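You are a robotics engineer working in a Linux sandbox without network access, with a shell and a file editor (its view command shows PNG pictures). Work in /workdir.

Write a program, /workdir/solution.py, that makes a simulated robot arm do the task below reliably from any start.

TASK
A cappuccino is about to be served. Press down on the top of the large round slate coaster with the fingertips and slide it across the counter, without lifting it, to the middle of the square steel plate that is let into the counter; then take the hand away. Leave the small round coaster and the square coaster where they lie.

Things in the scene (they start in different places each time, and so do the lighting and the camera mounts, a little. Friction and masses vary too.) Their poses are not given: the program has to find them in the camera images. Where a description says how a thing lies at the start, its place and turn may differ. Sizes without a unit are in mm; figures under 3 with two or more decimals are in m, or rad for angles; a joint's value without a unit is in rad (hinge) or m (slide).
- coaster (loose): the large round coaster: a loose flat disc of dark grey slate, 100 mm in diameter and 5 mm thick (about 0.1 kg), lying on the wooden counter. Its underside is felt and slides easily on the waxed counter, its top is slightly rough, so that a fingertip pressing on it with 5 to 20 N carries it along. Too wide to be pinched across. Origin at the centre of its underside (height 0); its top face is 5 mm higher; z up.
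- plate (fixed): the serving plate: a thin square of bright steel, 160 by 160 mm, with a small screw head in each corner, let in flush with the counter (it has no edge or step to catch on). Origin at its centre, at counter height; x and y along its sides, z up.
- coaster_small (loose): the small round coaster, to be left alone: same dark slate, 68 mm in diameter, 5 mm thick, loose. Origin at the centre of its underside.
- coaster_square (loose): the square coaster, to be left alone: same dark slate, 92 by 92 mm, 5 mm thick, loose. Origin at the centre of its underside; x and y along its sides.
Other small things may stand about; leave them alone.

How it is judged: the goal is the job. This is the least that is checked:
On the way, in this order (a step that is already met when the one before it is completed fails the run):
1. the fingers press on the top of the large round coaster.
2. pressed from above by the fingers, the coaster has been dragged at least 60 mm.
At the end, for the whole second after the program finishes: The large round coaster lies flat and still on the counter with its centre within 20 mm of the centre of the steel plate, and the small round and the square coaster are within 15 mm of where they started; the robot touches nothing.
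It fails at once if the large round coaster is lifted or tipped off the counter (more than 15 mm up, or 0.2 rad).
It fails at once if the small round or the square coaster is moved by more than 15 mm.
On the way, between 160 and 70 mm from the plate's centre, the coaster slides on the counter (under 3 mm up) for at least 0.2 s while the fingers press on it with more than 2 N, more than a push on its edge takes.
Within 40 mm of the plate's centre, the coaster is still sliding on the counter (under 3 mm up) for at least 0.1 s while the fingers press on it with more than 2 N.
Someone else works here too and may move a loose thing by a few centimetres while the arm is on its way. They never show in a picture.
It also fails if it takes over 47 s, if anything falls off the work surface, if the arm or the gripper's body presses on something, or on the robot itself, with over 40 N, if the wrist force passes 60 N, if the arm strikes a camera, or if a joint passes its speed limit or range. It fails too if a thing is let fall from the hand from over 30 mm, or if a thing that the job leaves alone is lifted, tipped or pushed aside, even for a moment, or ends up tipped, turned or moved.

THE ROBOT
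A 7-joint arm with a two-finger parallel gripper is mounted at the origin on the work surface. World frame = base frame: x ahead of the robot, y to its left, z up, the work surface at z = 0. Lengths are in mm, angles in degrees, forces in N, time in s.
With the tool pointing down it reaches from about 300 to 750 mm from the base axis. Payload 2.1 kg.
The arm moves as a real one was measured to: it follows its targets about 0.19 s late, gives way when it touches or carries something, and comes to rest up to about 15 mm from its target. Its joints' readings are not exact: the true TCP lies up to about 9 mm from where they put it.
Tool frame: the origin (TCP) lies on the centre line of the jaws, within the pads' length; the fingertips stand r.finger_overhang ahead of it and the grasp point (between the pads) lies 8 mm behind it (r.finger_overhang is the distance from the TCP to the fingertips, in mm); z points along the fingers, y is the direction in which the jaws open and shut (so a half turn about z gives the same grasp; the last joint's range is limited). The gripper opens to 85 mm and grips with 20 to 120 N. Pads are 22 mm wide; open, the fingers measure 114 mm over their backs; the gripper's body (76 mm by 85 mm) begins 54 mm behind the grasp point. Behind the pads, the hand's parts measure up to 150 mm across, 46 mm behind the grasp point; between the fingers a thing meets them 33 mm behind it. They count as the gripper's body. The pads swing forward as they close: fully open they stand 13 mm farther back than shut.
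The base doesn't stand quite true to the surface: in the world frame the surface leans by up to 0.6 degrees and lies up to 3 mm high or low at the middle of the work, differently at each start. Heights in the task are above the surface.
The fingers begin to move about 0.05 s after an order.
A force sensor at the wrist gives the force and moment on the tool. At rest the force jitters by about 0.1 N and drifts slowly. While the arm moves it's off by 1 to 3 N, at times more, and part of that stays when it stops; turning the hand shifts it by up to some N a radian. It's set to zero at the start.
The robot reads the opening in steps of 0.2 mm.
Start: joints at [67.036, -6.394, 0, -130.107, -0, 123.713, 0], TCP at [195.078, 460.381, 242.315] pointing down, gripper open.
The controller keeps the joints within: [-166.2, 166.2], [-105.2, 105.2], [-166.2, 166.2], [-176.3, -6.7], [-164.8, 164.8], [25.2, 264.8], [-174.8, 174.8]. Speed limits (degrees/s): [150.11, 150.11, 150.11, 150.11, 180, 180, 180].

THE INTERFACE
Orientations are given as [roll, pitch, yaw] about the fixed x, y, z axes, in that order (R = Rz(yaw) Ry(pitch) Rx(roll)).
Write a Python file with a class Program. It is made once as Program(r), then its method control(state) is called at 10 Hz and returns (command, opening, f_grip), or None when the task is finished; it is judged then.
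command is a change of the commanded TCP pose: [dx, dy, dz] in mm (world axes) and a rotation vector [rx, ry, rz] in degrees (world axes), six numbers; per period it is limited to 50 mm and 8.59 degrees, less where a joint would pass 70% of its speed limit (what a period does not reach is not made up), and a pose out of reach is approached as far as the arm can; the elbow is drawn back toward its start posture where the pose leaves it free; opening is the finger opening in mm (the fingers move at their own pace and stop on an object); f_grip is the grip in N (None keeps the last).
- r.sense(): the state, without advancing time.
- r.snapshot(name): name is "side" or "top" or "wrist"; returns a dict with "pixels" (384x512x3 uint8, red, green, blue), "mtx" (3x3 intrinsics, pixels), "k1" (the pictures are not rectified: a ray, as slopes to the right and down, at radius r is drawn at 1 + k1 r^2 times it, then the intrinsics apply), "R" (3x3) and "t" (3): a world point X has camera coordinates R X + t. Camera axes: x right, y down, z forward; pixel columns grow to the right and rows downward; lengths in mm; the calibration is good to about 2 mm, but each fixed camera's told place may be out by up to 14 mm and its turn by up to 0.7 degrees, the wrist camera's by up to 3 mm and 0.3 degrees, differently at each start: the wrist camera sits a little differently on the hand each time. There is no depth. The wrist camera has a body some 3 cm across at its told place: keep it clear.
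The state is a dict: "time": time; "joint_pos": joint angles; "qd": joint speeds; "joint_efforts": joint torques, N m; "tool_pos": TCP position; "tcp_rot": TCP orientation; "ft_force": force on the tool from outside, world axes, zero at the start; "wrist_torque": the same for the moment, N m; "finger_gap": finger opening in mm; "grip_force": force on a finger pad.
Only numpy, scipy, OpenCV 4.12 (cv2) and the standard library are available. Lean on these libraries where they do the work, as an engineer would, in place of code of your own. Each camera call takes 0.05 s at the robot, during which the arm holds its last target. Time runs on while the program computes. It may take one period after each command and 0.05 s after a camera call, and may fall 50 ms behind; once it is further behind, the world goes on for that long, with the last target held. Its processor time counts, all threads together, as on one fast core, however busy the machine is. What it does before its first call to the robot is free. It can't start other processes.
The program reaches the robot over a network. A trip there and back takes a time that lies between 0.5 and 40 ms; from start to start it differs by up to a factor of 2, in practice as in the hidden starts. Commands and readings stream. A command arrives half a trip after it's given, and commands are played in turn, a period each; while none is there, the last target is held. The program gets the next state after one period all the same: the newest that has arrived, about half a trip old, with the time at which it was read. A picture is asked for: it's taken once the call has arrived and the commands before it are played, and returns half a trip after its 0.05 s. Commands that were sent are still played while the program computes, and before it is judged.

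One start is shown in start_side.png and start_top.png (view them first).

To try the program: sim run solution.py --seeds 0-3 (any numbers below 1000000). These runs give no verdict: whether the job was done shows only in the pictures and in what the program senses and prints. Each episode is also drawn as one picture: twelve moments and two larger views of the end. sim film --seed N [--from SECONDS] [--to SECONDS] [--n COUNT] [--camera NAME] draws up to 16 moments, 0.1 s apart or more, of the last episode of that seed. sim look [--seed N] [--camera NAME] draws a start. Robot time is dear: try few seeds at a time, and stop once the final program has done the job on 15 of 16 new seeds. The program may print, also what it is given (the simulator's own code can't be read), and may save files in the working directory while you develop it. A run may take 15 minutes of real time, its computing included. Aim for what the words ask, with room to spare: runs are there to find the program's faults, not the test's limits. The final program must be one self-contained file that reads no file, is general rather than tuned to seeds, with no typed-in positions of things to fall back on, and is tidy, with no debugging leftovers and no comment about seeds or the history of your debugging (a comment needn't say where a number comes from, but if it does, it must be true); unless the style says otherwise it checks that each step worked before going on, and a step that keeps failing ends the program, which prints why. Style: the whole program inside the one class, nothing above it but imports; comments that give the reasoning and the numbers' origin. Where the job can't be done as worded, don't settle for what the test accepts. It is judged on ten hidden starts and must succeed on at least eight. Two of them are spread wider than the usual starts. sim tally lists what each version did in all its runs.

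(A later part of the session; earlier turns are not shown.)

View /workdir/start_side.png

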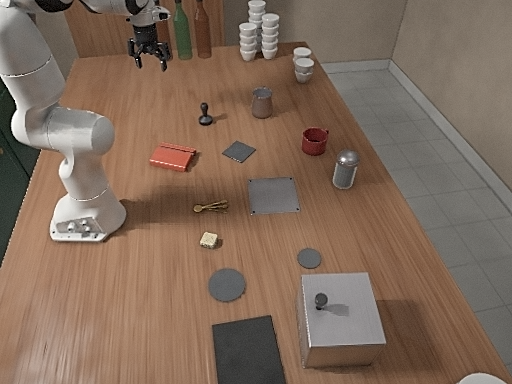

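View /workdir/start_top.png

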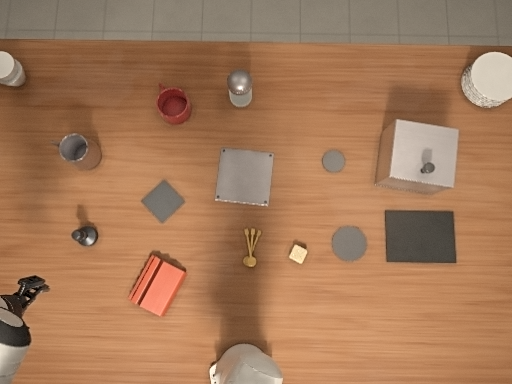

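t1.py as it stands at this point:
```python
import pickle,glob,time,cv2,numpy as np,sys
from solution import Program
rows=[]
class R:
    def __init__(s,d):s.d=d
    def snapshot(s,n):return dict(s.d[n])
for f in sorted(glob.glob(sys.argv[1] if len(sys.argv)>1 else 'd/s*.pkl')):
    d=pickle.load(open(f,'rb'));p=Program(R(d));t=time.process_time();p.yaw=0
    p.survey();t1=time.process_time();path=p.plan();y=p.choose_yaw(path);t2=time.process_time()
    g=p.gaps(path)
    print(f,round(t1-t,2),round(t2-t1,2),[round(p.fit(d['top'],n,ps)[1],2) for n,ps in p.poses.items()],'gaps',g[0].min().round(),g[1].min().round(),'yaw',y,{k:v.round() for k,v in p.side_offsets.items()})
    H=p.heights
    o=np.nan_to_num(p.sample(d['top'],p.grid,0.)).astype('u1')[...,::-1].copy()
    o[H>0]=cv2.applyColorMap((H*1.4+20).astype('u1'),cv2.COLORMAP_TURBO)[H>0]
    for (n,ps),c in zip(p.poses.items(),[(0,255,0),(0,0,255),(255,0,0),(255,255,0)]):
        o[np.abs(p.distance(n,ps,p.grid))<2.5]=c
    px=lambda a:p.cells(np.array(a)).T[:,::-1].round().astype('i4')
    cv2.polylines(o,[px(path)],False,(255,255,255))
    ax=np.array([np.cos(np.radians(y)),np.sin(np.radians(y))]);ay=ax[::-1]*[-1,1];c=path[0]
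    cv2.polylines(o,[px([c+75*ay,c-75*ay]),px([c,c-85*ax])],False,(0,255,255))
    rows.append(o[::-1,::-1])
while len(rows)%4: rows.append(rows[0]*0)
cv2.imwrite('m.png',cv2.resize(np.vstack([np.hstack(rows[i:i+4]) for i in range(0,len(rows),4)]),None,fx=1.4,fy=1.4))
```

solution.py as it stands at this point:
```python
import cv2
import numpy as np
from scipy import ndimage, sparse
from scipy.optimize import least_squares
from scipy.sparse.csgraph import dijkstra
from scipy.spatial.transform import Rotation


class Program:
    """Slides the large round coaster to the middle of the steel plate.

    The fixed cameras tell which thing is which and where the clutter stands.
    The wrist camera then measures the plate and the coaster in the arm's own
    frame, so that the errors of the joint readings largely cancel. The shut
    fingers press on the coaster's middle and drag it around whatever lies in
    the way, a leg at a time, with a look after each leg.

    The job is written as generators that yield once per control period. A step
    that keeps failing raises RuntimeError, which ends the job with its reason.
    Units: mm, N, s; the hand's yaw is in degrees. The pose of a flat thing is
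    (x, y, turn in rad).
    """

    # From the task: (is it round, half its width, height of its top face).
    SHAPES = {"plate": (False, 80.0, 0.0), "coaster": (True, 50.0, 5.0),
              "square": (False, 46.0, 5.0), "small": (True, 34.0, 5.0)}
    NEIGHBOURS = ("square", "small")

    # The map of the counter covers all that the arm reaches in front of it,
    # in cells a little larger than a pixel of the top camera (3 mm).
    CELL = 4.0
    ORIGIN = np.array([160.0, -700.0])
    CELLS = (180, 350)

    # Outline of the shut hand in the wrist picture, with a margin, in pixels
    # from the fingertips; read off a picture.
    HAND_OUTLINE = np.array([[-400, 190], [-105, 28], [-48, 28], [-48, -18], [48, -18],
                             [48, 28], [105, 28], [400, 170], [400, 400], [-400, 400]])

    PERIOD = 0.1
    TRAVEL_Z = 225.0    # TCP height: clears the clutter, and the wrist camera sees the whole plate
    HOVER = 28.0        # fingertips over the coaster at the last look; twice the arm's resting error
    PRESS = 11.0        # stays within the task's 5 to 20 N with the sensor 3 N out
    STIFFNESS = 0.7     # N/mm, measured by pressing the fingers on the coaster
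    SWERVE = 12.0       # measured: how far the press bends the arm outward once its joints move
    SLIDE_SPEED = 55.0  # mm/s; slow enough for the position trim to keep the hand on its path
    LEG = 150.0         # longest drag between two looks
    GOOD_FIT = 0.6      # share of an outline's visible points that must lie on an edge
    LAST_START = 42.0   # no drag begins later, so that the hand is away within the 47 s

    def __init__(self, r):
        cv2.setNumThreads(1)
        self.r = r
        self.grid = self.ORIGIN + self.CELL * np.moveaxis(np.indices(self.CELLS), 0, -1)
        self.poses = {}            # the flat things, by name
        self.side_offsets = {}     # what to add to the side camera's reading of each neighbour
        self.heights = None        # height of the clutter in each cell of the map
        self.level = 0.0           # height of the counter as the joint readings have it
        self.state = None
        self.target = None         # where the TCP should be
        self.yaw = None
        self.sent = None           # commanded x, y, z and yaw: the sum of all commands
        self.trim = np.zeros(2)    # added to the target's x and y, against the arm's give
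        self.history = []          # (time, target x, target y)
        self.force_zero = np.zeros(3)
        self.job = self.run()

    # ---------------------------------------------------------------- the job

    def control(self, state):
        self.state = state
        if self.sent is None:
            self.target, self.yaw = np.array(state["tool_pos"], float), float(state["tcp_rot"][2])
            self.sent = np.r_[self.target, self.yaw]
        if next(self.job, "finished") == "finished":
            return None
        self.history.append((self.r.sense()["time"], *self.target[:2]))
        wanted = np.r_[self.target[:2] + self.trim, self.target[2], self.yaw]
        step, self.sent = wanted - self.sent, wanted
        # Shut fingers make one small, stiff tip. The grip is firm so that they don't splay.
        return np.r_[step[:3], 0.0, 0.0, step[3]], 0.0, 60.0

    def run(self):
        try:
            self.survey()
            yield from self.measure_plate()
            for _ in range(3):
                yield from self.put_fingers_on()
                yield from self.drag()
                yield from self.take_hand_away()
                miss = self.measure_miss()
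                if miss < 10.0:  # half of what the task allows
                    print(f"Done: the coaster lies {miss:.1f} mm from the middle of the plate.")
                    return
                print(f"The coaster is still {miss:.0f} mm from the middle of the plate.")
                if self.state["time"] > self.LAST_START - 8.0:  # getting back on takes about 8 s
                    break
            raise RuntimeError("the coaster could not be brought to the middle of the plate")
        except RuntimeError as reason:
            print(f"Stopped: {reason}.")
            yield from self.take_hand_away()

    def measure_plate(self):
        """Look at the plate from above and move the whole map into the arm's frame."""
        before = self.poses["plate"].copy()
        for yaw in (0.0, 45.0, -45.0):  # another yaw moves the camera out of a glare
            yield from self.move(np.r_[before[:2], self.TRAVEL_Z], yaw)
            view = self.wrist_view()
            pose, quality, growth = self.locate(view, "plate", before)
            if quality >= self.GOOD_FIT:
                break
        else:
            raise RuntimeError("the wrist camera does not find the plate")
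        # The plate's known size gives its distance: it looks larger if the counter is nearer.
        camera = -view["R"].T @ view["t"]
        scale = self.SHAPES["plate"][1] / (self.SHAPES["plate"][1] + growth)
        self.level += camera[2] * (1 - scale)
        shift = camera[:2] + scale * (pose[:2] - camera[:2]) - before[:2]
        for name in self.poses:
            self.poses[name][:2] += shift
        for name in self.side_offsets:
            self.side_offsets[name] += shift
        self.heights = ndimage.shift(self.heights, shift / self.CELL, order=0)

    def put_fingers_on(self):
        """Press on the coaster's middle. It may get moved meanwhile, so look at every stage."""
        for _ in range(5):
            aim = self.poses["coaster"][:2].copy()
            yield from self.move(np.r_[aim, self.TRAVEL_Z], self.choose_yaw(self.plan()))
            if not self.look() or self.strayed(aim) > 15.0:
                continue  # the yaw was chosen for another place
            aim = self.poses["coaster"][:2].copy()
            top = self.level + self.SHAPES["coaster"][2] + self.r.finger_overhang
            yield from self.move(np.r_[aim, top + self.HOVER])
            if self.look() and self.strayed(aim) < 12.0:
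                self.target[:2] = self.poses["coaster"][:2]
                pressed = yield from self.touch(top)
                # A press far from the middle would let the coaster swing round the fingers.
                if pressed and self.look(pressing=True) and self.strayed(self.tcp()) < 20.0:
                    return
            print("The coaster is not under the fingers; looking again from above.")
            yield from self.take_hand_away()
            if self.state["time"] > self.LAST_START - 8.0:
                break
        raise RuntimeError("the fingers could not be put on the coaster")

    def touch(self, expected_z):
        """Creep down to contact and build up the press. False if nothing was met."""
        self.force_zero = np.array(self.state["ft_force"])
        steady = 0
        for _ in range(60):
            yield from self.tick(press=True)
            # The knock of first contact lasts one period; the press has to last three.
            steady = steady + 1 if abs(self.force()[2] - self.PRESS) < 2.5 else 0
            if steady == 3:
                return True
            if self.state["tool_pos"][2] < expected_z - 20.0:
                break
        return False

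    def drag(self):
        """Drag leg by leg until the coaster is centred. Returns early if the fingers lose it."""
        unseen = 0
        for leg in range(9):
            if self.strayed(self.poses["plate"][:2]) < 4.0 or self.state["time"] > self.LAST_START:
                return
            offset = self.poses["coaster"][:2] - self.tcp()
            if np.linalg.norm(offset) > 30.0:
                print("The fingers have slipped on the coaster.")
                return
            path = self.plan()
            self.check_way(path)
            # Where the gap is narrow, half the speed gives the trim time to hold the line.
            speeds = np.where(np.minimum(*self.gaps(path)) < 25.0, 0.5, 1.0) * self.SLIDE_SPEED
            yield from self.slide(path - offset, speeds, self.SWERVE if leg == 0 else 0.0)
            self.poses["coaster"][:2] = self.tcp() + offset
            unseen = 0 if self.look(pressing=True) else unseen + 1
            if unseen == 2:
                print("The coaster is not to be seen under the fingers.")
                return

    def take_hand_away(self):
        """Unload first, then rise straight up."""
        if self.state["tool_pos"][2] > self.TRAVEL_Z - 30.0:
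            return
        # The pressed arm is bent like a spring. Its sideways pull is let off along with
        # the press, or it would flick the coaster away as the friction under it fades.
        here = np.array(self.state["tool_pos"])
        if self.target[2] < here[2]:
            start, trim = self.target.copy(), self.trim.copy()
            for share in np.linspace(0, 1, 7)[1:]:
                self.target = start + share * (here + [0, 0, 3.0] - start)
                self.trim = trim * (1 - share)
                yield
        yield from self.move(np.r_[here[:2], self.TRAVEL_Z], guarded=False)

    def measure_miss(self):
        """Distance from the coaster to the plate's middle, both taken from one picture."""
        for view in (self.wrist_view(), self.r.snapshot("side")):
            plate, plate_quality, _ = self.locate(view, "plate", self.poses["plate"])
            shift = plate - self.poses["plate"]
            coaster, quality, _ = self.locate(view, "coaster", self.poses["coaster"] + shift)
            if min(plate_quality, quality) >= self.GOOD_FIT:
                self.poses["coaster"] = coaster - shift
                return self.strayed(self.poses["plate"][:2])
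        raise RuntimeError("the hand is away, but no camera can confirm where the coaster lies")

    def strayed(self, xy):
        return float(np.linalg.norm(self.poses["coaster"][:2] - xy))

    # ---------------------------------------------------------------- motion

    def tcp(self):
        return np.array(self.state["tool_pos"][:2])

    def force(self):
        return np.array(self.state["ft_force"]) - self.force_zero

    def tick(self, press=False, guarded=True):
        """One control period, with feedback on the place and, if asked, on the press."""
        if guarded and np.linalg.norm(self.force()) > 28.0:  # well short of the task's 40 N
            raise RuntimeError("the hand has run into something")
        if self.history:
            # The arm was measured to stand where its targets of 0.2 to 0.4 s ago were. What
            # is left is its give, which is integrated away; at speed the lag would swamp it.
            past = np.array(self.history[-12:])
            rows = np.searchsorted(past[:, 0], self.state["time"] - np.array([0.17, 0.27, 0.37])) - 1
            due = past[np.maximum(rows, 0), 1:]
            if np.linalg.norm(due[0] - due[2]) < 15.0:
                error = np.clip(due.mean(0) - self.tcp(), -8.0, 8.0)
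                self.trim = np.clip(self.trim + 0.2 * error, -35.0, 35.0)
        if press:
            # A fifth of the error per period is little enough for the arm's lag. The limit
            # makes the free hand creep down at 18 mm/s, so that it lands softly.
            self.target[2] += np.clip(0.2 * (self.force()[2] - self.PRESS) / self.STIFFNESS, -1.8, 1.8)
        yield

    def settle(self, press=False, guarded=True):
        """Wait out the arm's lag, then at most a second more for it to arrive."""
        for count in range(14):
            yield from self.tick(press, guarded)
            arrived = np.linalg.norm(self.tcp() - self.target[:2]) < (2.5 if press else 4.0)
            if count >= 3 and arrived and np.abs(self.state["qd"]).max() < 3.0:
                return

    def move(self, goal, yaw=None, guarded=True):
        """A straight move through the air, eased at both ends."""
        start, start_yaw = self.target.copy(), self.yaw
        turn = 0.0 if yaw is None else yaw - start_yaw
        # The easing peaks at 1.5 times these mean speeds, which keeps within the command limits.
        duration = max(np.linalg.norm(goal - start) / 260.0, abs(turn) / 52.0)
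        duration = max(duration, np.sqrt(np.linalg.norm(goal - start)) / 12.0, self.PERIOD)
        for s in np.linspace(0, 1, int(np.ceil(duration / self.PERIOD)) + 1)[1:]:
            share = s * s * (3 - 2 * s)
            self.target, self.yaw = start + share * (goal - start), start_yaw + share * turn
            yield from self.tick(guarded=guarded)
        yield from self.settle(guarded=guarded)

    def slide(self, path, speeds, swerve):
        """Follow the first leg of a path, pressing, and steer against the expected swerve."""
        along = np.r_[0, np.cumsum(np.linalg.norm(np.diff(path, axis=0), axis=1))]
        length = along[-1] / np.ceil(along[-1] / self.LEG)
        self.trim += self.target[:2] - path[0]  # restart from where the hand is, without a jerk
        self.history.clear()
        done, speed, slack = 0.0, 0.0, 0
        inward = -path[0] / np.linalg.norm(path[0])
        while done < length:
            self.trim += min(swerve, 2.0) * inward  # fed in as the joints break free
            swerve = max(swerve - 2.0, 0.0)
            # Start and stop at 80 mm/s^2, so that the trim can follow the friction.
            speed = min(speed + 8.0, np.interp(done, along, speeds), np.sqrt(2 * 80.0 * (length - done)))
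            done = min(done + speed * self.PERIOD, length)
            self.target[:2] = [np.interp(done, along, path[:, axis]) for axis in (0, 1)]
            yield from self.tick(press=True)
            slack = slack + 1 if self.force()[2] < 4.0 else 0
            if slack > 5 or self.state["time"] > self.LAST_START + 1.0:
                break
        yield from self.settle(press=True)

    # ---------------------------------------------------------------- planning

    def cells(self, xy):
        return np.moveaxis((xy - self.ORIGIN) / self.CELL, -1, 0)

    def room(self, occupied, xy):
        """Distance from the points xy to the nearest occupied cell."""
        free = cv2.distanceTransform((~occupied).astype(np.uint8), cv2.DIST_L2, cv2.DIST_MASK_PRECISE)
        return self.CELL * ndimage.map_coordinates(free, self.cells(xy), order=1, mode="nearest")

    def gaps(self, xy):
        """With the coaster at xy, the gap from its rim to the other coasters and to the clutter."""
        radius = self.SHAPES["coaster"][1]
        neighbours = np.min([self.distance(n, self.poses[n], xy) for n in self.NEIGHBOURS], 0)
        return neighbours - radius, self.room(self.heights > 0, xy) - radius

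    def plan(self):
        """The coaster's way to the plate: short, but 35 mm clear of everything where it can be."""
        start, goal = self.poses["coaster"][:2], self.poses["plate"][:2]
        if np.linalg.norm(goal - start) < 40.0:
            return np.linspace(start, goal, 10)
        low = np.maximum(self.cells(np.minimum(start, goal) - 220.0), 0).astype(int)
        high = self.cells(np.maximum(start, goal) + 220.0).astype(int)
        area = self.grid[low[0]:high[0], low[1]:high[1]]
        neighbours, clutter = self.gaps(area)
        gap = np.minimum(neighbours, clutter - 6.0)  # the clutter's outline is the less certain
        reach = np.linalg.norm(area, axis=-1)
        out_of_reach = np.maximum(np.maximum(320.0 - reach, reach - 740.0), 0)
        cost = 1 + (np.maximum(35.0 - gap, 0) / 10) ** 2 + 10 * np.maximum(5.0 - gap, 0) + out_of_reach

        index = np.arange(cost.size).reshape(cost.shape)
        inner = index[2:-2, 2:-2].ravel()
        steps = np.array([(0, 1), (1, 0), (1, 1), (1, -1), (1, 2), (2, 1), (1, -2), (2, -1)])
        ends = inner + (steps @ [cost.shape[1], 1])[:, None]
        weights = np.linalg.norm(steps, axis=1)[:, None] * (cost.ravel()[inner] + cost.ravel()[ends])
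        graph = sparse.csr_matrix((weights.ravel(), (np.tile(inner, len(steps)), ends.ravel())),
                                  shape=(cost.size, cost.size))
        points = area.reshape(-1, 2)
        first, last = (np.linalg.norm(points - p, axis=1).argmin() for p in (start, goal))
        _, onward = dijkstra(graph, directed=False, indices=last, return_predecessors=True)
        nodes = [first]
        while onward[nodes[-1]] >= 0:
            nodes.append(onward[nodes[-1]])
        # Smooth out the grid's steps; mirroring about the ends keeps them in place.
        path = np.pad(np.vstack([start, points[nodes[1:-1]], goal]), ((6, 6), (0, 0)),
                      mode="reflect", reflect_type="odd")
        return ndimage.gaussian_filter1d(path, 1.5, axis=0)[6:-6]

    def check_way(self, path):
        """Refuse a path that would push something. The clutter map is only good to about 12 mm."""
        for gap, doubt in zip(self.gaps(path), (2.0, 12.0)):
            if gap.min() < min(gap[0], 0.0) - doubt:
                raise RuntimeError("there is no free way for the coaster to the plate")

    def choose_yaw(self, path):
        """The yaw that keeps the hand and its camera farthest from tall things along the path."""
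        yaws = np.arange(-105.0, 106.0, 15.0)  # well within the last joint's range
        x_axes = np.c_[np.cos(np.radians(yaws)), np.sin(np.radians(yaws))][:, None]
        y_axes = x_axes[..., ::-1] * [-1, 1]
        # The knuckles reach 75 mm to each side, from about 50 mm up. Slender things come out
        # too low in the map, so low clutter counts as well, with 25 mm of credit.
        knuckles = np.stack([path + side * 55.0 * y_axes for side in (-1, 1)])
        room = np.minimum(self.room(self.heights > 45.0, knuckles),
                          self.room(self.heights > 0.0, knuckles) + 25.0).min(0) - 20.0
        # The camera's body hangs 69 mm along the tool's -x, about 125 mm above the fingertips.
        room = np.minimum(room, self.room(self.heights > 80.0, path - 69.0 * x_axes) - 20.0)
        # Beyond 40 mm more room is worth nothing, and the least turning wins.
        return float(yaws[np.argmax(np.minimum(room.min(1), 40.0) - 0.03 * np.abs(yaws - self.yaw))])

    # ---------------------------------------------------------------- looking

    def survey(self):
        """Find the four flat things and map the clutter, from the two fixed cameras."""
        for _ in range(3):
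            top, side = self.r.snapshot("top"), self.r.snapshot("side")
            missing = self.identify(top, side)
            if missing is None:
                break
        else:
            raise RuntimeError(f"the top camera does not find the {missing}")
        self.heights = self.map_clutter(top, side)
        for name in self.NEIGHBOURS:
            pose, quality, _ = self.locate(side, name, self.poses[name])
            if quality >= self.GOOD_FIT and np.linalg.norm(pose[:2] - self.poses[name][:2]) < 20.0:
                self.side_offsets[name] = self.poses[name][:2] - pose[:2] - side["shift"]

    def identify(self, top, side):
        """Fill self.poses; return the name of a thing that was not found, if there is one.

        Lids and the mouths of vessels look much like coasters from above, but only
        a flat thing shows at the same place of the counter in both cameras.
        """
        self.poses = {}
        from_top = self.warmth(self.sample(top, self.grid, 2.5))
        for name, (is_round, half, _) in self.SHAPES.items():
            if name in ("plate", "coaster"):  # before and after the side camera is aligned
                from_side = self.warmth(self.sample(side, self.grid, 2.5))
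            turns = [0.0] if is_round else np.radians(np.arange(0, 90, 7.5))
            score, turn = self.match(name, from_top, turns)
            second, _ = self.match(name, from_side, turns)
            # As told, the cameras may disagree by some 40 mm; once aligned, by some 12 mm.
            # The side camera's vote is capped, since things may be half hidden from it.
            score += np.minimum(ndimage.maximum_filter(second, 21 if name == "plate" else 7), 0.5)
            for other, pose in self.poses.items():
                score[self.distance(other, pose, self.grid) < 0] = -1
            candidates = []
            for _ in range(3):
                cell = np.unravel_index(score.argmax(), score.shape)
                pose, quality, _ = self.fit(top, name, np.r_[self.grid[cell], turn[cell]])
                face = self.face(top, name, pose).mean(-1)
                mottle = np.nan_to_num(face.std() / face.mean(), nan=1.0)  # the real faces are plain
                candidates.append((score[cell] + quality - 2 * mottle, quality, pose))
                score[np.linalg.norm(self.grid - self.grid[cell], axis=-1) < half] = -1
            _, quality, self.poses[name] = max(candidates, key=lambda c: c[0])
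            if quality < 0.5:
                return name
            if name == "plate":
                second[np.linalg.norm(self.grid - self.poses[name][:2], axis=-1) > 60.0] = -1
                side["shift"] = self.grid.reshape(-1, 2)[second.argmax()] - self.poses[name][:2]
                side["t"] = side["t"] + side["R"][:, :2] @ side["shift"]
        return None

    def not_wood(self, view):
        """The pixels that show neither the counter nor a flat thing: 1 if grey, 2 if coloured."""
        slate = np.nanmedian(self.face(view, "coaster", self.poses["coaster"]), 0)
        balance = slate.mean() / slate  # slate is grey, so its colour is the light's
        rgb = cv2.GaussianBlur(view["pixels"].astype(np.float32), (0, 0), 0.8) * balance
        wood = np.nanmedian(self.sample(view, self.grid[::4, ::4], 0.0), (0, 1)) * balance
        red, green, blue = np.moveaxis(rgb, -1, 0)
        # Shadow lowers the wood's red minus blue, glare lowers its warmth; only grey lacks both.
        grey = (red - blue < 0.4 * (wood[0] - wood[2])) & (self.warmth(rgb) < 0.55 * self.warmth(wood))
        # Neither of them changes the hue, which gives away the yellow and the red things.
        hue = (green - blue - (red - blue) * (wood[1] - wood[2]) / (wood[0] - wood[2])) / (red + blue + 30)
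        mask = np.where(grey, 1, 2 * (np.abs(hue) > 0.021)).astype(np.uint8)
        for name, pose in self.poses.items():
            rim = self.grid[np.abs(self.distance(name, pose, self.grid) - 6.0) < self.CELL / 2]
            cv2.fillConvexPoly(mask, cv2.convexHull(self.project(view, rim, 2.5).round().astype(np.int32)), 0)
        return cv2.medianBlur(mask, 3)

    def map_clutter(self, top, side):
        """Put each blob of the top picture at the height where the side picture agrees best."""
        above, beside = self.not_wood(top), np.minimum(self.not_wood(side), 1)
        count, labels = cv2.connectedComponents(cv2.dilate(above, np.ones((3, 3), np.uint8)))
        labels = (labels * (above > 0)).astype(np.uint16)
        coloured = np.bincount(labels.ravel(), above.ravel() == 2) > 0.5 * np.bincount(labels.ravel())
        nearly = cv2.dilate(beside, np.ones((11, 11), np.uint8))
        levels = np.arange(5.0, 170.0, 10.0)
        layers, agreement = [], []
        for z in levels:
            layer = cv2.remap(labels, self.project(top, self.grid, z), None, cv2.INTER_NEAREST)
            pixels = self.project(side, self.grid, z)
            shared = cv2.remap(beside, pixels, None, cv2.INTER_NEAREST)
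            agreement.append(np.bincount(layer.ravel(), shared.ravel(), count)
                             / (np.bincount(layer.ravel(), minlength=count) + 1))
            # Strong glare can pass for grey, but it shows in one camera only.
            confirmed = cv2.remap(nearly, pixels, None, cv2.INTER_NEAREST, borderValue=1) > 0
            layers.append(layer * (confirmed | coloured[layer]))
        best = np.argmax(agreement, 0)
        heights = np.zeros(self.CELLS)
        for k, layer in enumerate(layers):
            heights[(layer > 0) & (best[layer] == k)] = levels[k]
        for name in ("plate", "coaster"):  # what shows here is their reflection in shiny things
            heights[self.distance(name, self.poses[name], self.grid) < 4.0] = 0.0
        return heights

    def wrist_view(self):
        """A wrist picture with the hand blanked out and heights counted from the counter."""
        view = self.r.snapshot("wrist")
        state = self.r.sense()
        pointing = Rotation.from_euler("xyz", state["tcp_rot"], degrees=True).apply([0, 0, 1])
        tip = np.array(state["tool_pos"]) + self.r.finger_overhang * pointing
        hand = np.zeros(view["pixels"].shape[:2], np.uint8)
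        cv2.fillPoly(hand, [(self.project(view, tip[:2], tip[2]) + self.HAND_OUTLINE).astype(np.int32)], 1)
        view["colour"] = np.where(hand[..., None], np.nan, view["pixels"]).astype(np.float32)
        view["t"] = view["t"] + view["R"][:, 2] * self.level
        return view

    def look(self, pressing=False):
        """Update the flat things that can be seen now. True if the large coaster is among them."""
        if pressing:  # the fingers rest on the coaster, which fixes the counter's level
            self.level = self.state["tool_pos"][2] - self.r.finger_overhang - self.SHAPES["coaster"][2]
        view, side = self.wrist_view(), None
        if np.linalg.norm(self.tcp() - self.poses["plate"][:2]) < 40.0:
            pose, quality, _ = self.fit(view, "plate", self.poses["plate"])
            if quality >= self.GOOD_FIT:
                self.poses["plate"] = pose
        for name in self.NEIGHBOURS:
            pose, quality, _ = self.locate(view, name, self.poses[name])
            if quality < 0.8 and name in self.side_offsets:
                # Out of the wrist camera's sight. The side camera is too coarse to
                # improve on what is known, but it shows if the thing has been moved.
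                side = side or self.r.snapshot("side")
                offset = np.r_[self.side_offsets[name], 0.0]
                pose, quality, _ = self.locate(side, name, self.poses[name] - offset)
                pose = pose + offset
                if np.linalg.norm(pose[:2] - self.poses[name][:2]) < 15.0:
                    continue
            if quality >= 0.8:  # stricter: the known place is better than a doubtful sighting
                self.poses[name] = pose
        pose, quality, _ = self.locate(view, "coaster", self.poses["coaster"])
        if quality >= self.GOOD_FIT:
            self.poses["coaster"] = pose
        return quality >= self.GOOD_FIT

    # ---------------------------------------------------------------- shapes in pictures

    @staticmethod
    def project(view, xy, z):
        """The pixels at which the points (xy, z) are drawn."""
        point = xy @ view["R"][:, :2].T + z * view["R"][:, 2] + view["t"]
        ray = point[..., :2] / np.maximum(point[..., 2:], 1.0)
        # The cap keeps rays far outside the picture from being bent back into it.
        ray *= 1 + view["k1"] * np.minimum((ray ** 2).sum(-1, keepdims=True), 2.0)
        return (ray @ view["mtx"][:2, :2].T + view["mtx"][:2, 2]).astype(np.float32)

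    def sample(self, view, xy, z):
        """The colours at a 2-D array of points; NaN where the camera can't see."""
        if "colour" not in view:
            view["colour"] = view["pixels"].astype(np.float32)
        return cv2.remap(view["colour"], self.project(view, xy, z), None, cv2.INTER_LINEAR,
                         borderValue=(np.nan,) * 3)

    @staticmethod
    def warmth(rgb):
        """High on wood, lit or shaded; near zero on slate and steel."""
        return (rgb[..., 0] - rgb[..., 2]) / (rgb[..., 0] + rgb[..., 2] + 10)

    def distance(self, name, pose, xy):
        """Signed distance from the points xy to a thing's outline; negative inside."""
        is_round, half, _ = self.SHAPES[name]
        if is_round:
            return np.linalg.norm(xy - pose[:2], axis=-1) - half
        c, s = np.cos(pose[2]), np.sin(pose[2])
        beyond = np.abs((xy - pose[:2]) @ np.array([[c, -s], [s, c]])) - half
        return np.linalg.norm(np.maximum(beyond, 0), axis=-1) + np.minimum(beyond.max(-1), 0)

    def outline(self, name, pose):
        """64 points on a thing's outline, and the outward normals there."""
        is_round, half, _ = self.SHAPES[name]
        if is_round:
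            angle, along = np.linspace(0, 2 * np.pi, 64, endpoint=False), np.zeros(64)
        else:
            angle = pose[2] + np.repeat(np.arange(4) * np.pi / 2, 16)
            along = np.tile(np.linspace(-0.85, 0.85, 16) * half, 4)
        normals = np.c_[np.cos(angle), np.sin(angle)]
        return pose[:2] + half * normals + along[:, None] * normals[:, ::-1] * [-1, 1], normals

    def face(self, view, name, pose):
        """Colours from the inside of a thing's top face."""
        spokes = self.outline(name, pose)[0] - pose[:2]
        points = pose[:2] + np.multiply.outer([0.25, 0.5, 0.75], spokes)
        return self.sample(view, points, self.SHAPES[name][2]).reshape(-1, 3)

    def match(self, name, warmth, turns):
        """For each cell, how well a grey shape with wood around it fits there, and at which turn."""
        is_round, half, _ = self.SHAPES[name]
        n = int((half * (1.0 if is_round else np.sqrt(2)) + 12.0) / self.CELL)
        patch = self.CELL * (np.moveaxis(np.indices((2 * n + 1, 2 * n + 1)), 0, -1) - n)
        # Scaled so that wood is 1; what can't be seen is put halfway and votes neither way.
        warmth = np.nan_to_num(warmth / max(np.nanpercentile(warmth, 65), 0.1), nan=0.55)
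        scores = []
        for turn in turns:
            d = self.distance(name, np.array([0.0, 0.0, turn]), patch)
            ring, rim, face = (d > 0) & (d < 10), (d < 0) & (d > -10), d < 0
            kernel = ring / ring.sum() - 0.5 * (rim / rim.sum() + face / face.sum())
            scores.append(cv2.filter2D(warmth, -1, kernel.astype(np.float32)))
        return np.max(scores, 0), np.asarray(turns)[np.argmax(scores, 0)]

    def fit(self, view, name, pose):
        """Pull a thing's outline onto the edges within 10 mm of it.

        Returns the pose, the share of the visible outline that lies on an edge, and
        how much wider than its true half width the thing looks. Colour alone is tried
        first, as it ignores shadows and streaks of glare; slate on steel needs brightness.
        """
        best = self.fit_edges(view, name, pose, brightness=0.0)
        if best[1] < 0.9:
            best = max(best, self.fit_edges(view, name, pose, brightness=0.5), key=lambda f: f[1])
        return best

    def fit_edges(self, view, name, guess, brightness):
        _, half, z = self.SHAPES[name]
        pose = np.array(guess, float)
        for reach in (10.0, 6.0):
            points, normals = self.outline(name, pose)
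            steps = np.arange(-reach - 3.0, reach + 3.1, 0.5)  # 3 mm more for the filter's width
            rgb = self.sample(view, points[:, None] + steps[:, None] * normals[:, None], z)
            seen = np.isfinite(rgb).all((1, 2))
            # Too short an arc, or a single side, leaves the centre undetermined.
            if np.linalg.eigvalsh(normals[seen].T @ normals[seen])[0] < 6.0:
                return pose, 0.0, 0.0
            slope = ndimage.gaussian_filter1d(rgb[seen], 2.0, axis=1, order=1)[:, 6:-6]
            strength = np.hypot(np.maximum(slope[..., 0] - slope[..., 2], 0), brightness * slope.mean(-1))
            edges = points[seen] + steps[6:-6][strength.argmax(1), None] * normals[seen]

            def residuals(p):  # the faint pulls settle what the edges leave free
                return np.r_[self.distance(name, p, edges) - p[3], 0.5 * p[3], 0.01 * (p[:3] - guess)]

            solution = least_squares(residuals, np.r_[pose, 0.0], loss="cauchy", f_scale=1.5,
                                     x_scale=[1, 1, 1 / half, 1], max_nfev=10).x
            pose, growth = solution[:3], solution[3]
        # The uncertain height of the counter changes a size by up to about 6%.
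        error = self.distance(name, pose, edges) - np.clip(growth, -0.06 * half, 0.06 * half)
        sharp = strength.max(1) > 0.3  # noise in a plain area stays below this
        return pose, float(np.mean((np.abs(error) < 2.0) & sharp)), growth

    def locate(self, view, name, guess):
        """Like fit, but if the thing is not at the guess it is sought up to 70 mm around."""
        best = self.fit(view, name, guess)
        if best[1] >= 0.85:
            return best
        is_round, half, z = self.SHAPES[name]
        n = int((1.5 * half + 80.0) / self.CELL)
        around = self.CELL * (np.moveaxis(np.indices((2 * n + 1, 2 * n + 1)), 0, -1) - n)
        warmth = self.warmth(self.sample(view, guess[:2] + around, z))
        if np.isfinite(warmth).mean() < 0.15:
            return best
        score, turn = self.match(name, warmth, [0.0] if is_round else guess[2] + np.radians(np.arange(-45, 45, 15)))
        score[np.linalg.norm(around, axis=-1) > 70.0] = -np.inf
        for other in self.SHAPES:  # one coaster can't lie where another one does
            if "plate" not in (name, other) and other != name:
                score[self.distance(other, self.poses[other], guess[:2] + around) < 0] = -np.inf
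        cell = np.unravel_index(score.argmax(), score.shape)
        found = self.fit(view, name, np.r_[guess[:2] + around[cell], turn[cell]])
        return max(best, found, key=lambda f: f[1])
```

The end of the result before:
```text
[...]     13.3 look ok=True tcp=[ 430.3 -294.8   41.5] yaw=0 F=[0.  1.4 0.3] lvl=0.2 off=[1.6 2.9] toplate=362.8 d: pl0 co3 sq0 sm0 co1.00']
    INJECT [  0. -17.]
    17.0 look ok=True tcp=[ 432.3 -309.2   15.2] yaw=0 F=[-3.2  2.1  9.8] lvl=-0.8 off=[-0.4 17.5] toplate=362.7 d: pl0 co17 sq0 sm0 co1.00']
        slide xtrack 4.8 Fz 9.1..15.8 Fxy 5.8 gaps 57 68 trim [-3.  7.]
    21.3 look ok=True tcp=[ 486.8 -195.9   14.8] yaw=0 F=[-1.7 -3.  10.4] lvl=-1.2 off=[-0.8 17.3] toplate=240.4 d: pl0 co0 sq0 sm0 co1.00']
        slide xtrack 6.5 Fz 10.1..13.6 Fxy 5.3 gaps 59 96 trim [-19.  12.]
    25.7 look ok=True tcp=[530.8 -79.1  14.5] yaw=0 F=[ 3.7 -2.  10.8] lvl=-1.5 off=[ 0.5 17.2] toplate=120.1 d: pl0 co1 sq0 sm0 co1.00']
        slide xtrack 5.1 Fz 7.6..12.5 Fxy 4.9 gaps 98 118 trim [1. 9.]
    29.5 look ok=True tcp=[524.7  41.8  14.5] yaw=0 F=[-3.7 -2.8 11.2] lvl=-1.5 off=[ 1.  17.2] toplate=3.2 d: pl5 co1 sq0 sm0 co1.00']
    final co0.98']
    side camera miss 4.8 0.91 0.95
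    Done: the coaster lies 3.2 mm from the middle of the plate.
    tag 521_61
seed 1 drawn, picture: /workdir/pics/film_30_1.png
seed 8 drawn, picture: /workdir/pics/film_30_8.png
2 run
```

```bash
cd /workdir; python3 - <<'E'
s=open('solution.py').read()
def rep(a,b):
    global s
    assert s.count(a)==1,a
    s=s.replace(a,b)
rep("LAST_START = 42.0 ","LAST_START = 40.5 ")
rep("last look; twice the arm's resting error","last look; well above the arm's resting error")
rep('[:2]) < 4.0 or self.state','[:2]) < 5.0 or self.state')
rep('''        yield from self.move(np.r_[here[:2], self.TRAVEL_Z], guarded=False)
''','''        # Unguarded, since this is also the way out of a collision.
        yield from self.sweep(np.r_[here[:2], self.TRAVEL_Z], self.yaw, guarded=False)
        for _ in range(6):  # the arm's lag
            yield
''')
rep('''    def settle(self, press=False, guarded=True):''','''    def settle(self, press=False):''')
rep("yield from self.tick(press, guarded)","yield from self.tick(press)")
rep('''    def move(self, goal, yaw=None, guarded=True):
        """A straight move through the air, eased at both ends."""
        start, start_yaw = self.target.copy(), self.yaw
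        turn = 0.0 if yaw is None else yaw - start_yaw
''','''    def move(self, goal, yaw=None):
        yield from self.sweep(goal, self.yaw if yaw is None else yaw)
        yield from self.settle()

    def sweep(self, goal, yaw, guarded=True):
        """Lead the target through the air in a straight line, eased at both ends."""
        start, start_yaw = self.target.copy(), self.yaw
        turn = yaw - start_yaw
''')
rep('''        yield from self.settle(guarded=guarded)
''','')
rep('''        from_top = self.warmth(self.sample(top, self.grid, 2.5))
''','''        from_top, from_side = (self.warmth(self.sample(v, self.grid, 2.5)) for v in (top, side))
''')
rep('''            if name in ("plate", "coaster"):  # before and after the side camera is aligned
                from_side = self.warmth(self.sample(side, self.grid, 2.5))
''','')
rep('''            if name == "plate":
''','''            if name == "plate":  # it comes first, and aligns the side camera with the top one
''')
rep('''@ side["shift"]
''','''@ side["shift"]
                from_side = self.warmth(self.sample(side, self.grid, 2.5))
''')
rep("# noise in a plain area stays below this","# so that a plain area doesn't count as an edge")
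rep('''        # The knuckles reach 75 mm to each side, from about 50 mm up. Slender things come out
        # too low in the map, so low clutter counts as well, with 25 mm of credit.''','''        # The knuckles reach up to 75 mm to each side: balls of radius 20, 55 mm out. Slender
        # things come out too low in the map, so low clutter counts too, with 25 mm of credit.''')
rep("The clutter map is only good to about 12 mm.","The coarse clutter map gets 12 mm of doubt.")
rep("# Shut fingers make one small, stiff tip. The grip is firm so that they don't splay.","# The fingers stay firmly shut, to make one small, stiff tip.")
rep('''        score, turn = self.match(name, warmth, [0.0] if is_round else guess[2] + np.radians(np.arange(-45, 45, 15)))''','''        turns = [0.0] if is_round else guess[2] + np.radians(np.arange(-45, 45, 15))
        score, turn = self.match(name, warmth, turns)''')
open('solution.py','w').write(s)
E
python3 t1.py | wc -l; sim run solution.py --seeds 1000-1007
```

```text
19
seed 1000: ran (20.84 s, 0.62 s of it while the program computed)
  peaks (forces smoothed over 0.04 s; joint_speed as a share of its limit): {'wrist_N': 15.26, 'joint_speed': 0.25}; upsets: ['coaster was moved 30 mm at 2.8 s']
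  printed:
    Done: the coaster lies 2.8 mm from the middle of the plate.
seed 1001: ran (26.54 s, 0.52 s of it while the program computed)
  peaks (forces smoothed over 0.04 s; joint_speed as a share of its limit): {'wrist_N': 15.69, 'joint_speed': 0.21}; upsets: ['coaster was moved 31 mm at 7.8 s']
  printed:
    The coaster is not under the fingers; looking again from above.
    Done: the coaster lies 4.6 mm from the middle of the plate.
seed 1002: ran (28.89 s, 0.47 s of it while the program computed)
  peaks (forces smoothed over 0.04 s; joint_speed as a share of its limit): {'wrist_N': 15.75, 'joint_speed': 0.22}
  printed:
    Done: the coaster lies 3.3 mm from the middle of the plate.
seed 1003: ran (20.32 s, 0.6 s of it while the program computed)
  peaks (forces smoothed over 0.04 s; joint_speed as a share of its limit): {'wrist_N': 16.04, 'joint_speed': 0.23}; upsets: ['coaster was moved 34 mm at 2.7 s']
  printed:
    Done: the coaster lies 2.2 mm from the middle of the plate.
seed 1004: ran (32.11 s, 0.49 s of it while the program computed)
  peaks (forces smoothed over 0.04 s; joint_speed as a share of its limit): {'wrist_N': 15.52, 'joint_speed': 0.25}; upsets: ['coaster was moved 32 mm at 5.7 s']
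  printed:
    Done: the coaster lies 1.2 mm from the middle of the plate.
seed 1005: ran (27.15 s, 0.57 s of it while the program computed)
  peaks (forces smoothed over 0.04 s; joint_speed as a share of its limit): {'wrist_N': 15.16, 'joint_speed': 0.23}
  printed:
    Done: the coaster lies 2.8 mm from the middle of the plate.
seed 1006: ran (31.98 s, 0.56 s of it while the program computed)
  peaks (forces smoothed over 0.04 s; joint_speed as a share of its limit): {'wrist_N': 14.7, 'joint_speed': 0.23}; upsets: ['coaster was moved 27 mm at 5.7 s']
  printed:
    Done: the coaster lies 1.1 mm from the middle of the plate.
seed 1007: ran (27.87 s, 0.51 s of it while the program computed)
  peaks (forces smoothed over 0.04 s; joint_speed as a share of its limit): {'wrist_N': 16.23, 'joint_speed': 0.22}; upsets: ['coaster was moved 19 mm at 1.4 s']
  printed:
    Done: the coaster lies 1.9 mm from the middle of the plate.
seed 1000 drawn, picture: /workdir/pics/film_38_1000.png
seed 1001 drawn, picture: /workdir/pics/film_38_1001.png
seed 1002 drawn, picture: /workdir/pics/film_38_1002.png
seed 1003 drawn, picture: /workdir/pics/film_38_1003.png
seed 1004 drawn, picture: /workdir/pics/film_38_1004.png
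seed 1005 drawn, picture: /workdir/pics/film_38_1005.png
seed 1006 drawn, picture: /workdir/pics/film_38_1006.png
seed 1007 drawn, picture: /workdir/pics/film_38_1007.png
8 run
```

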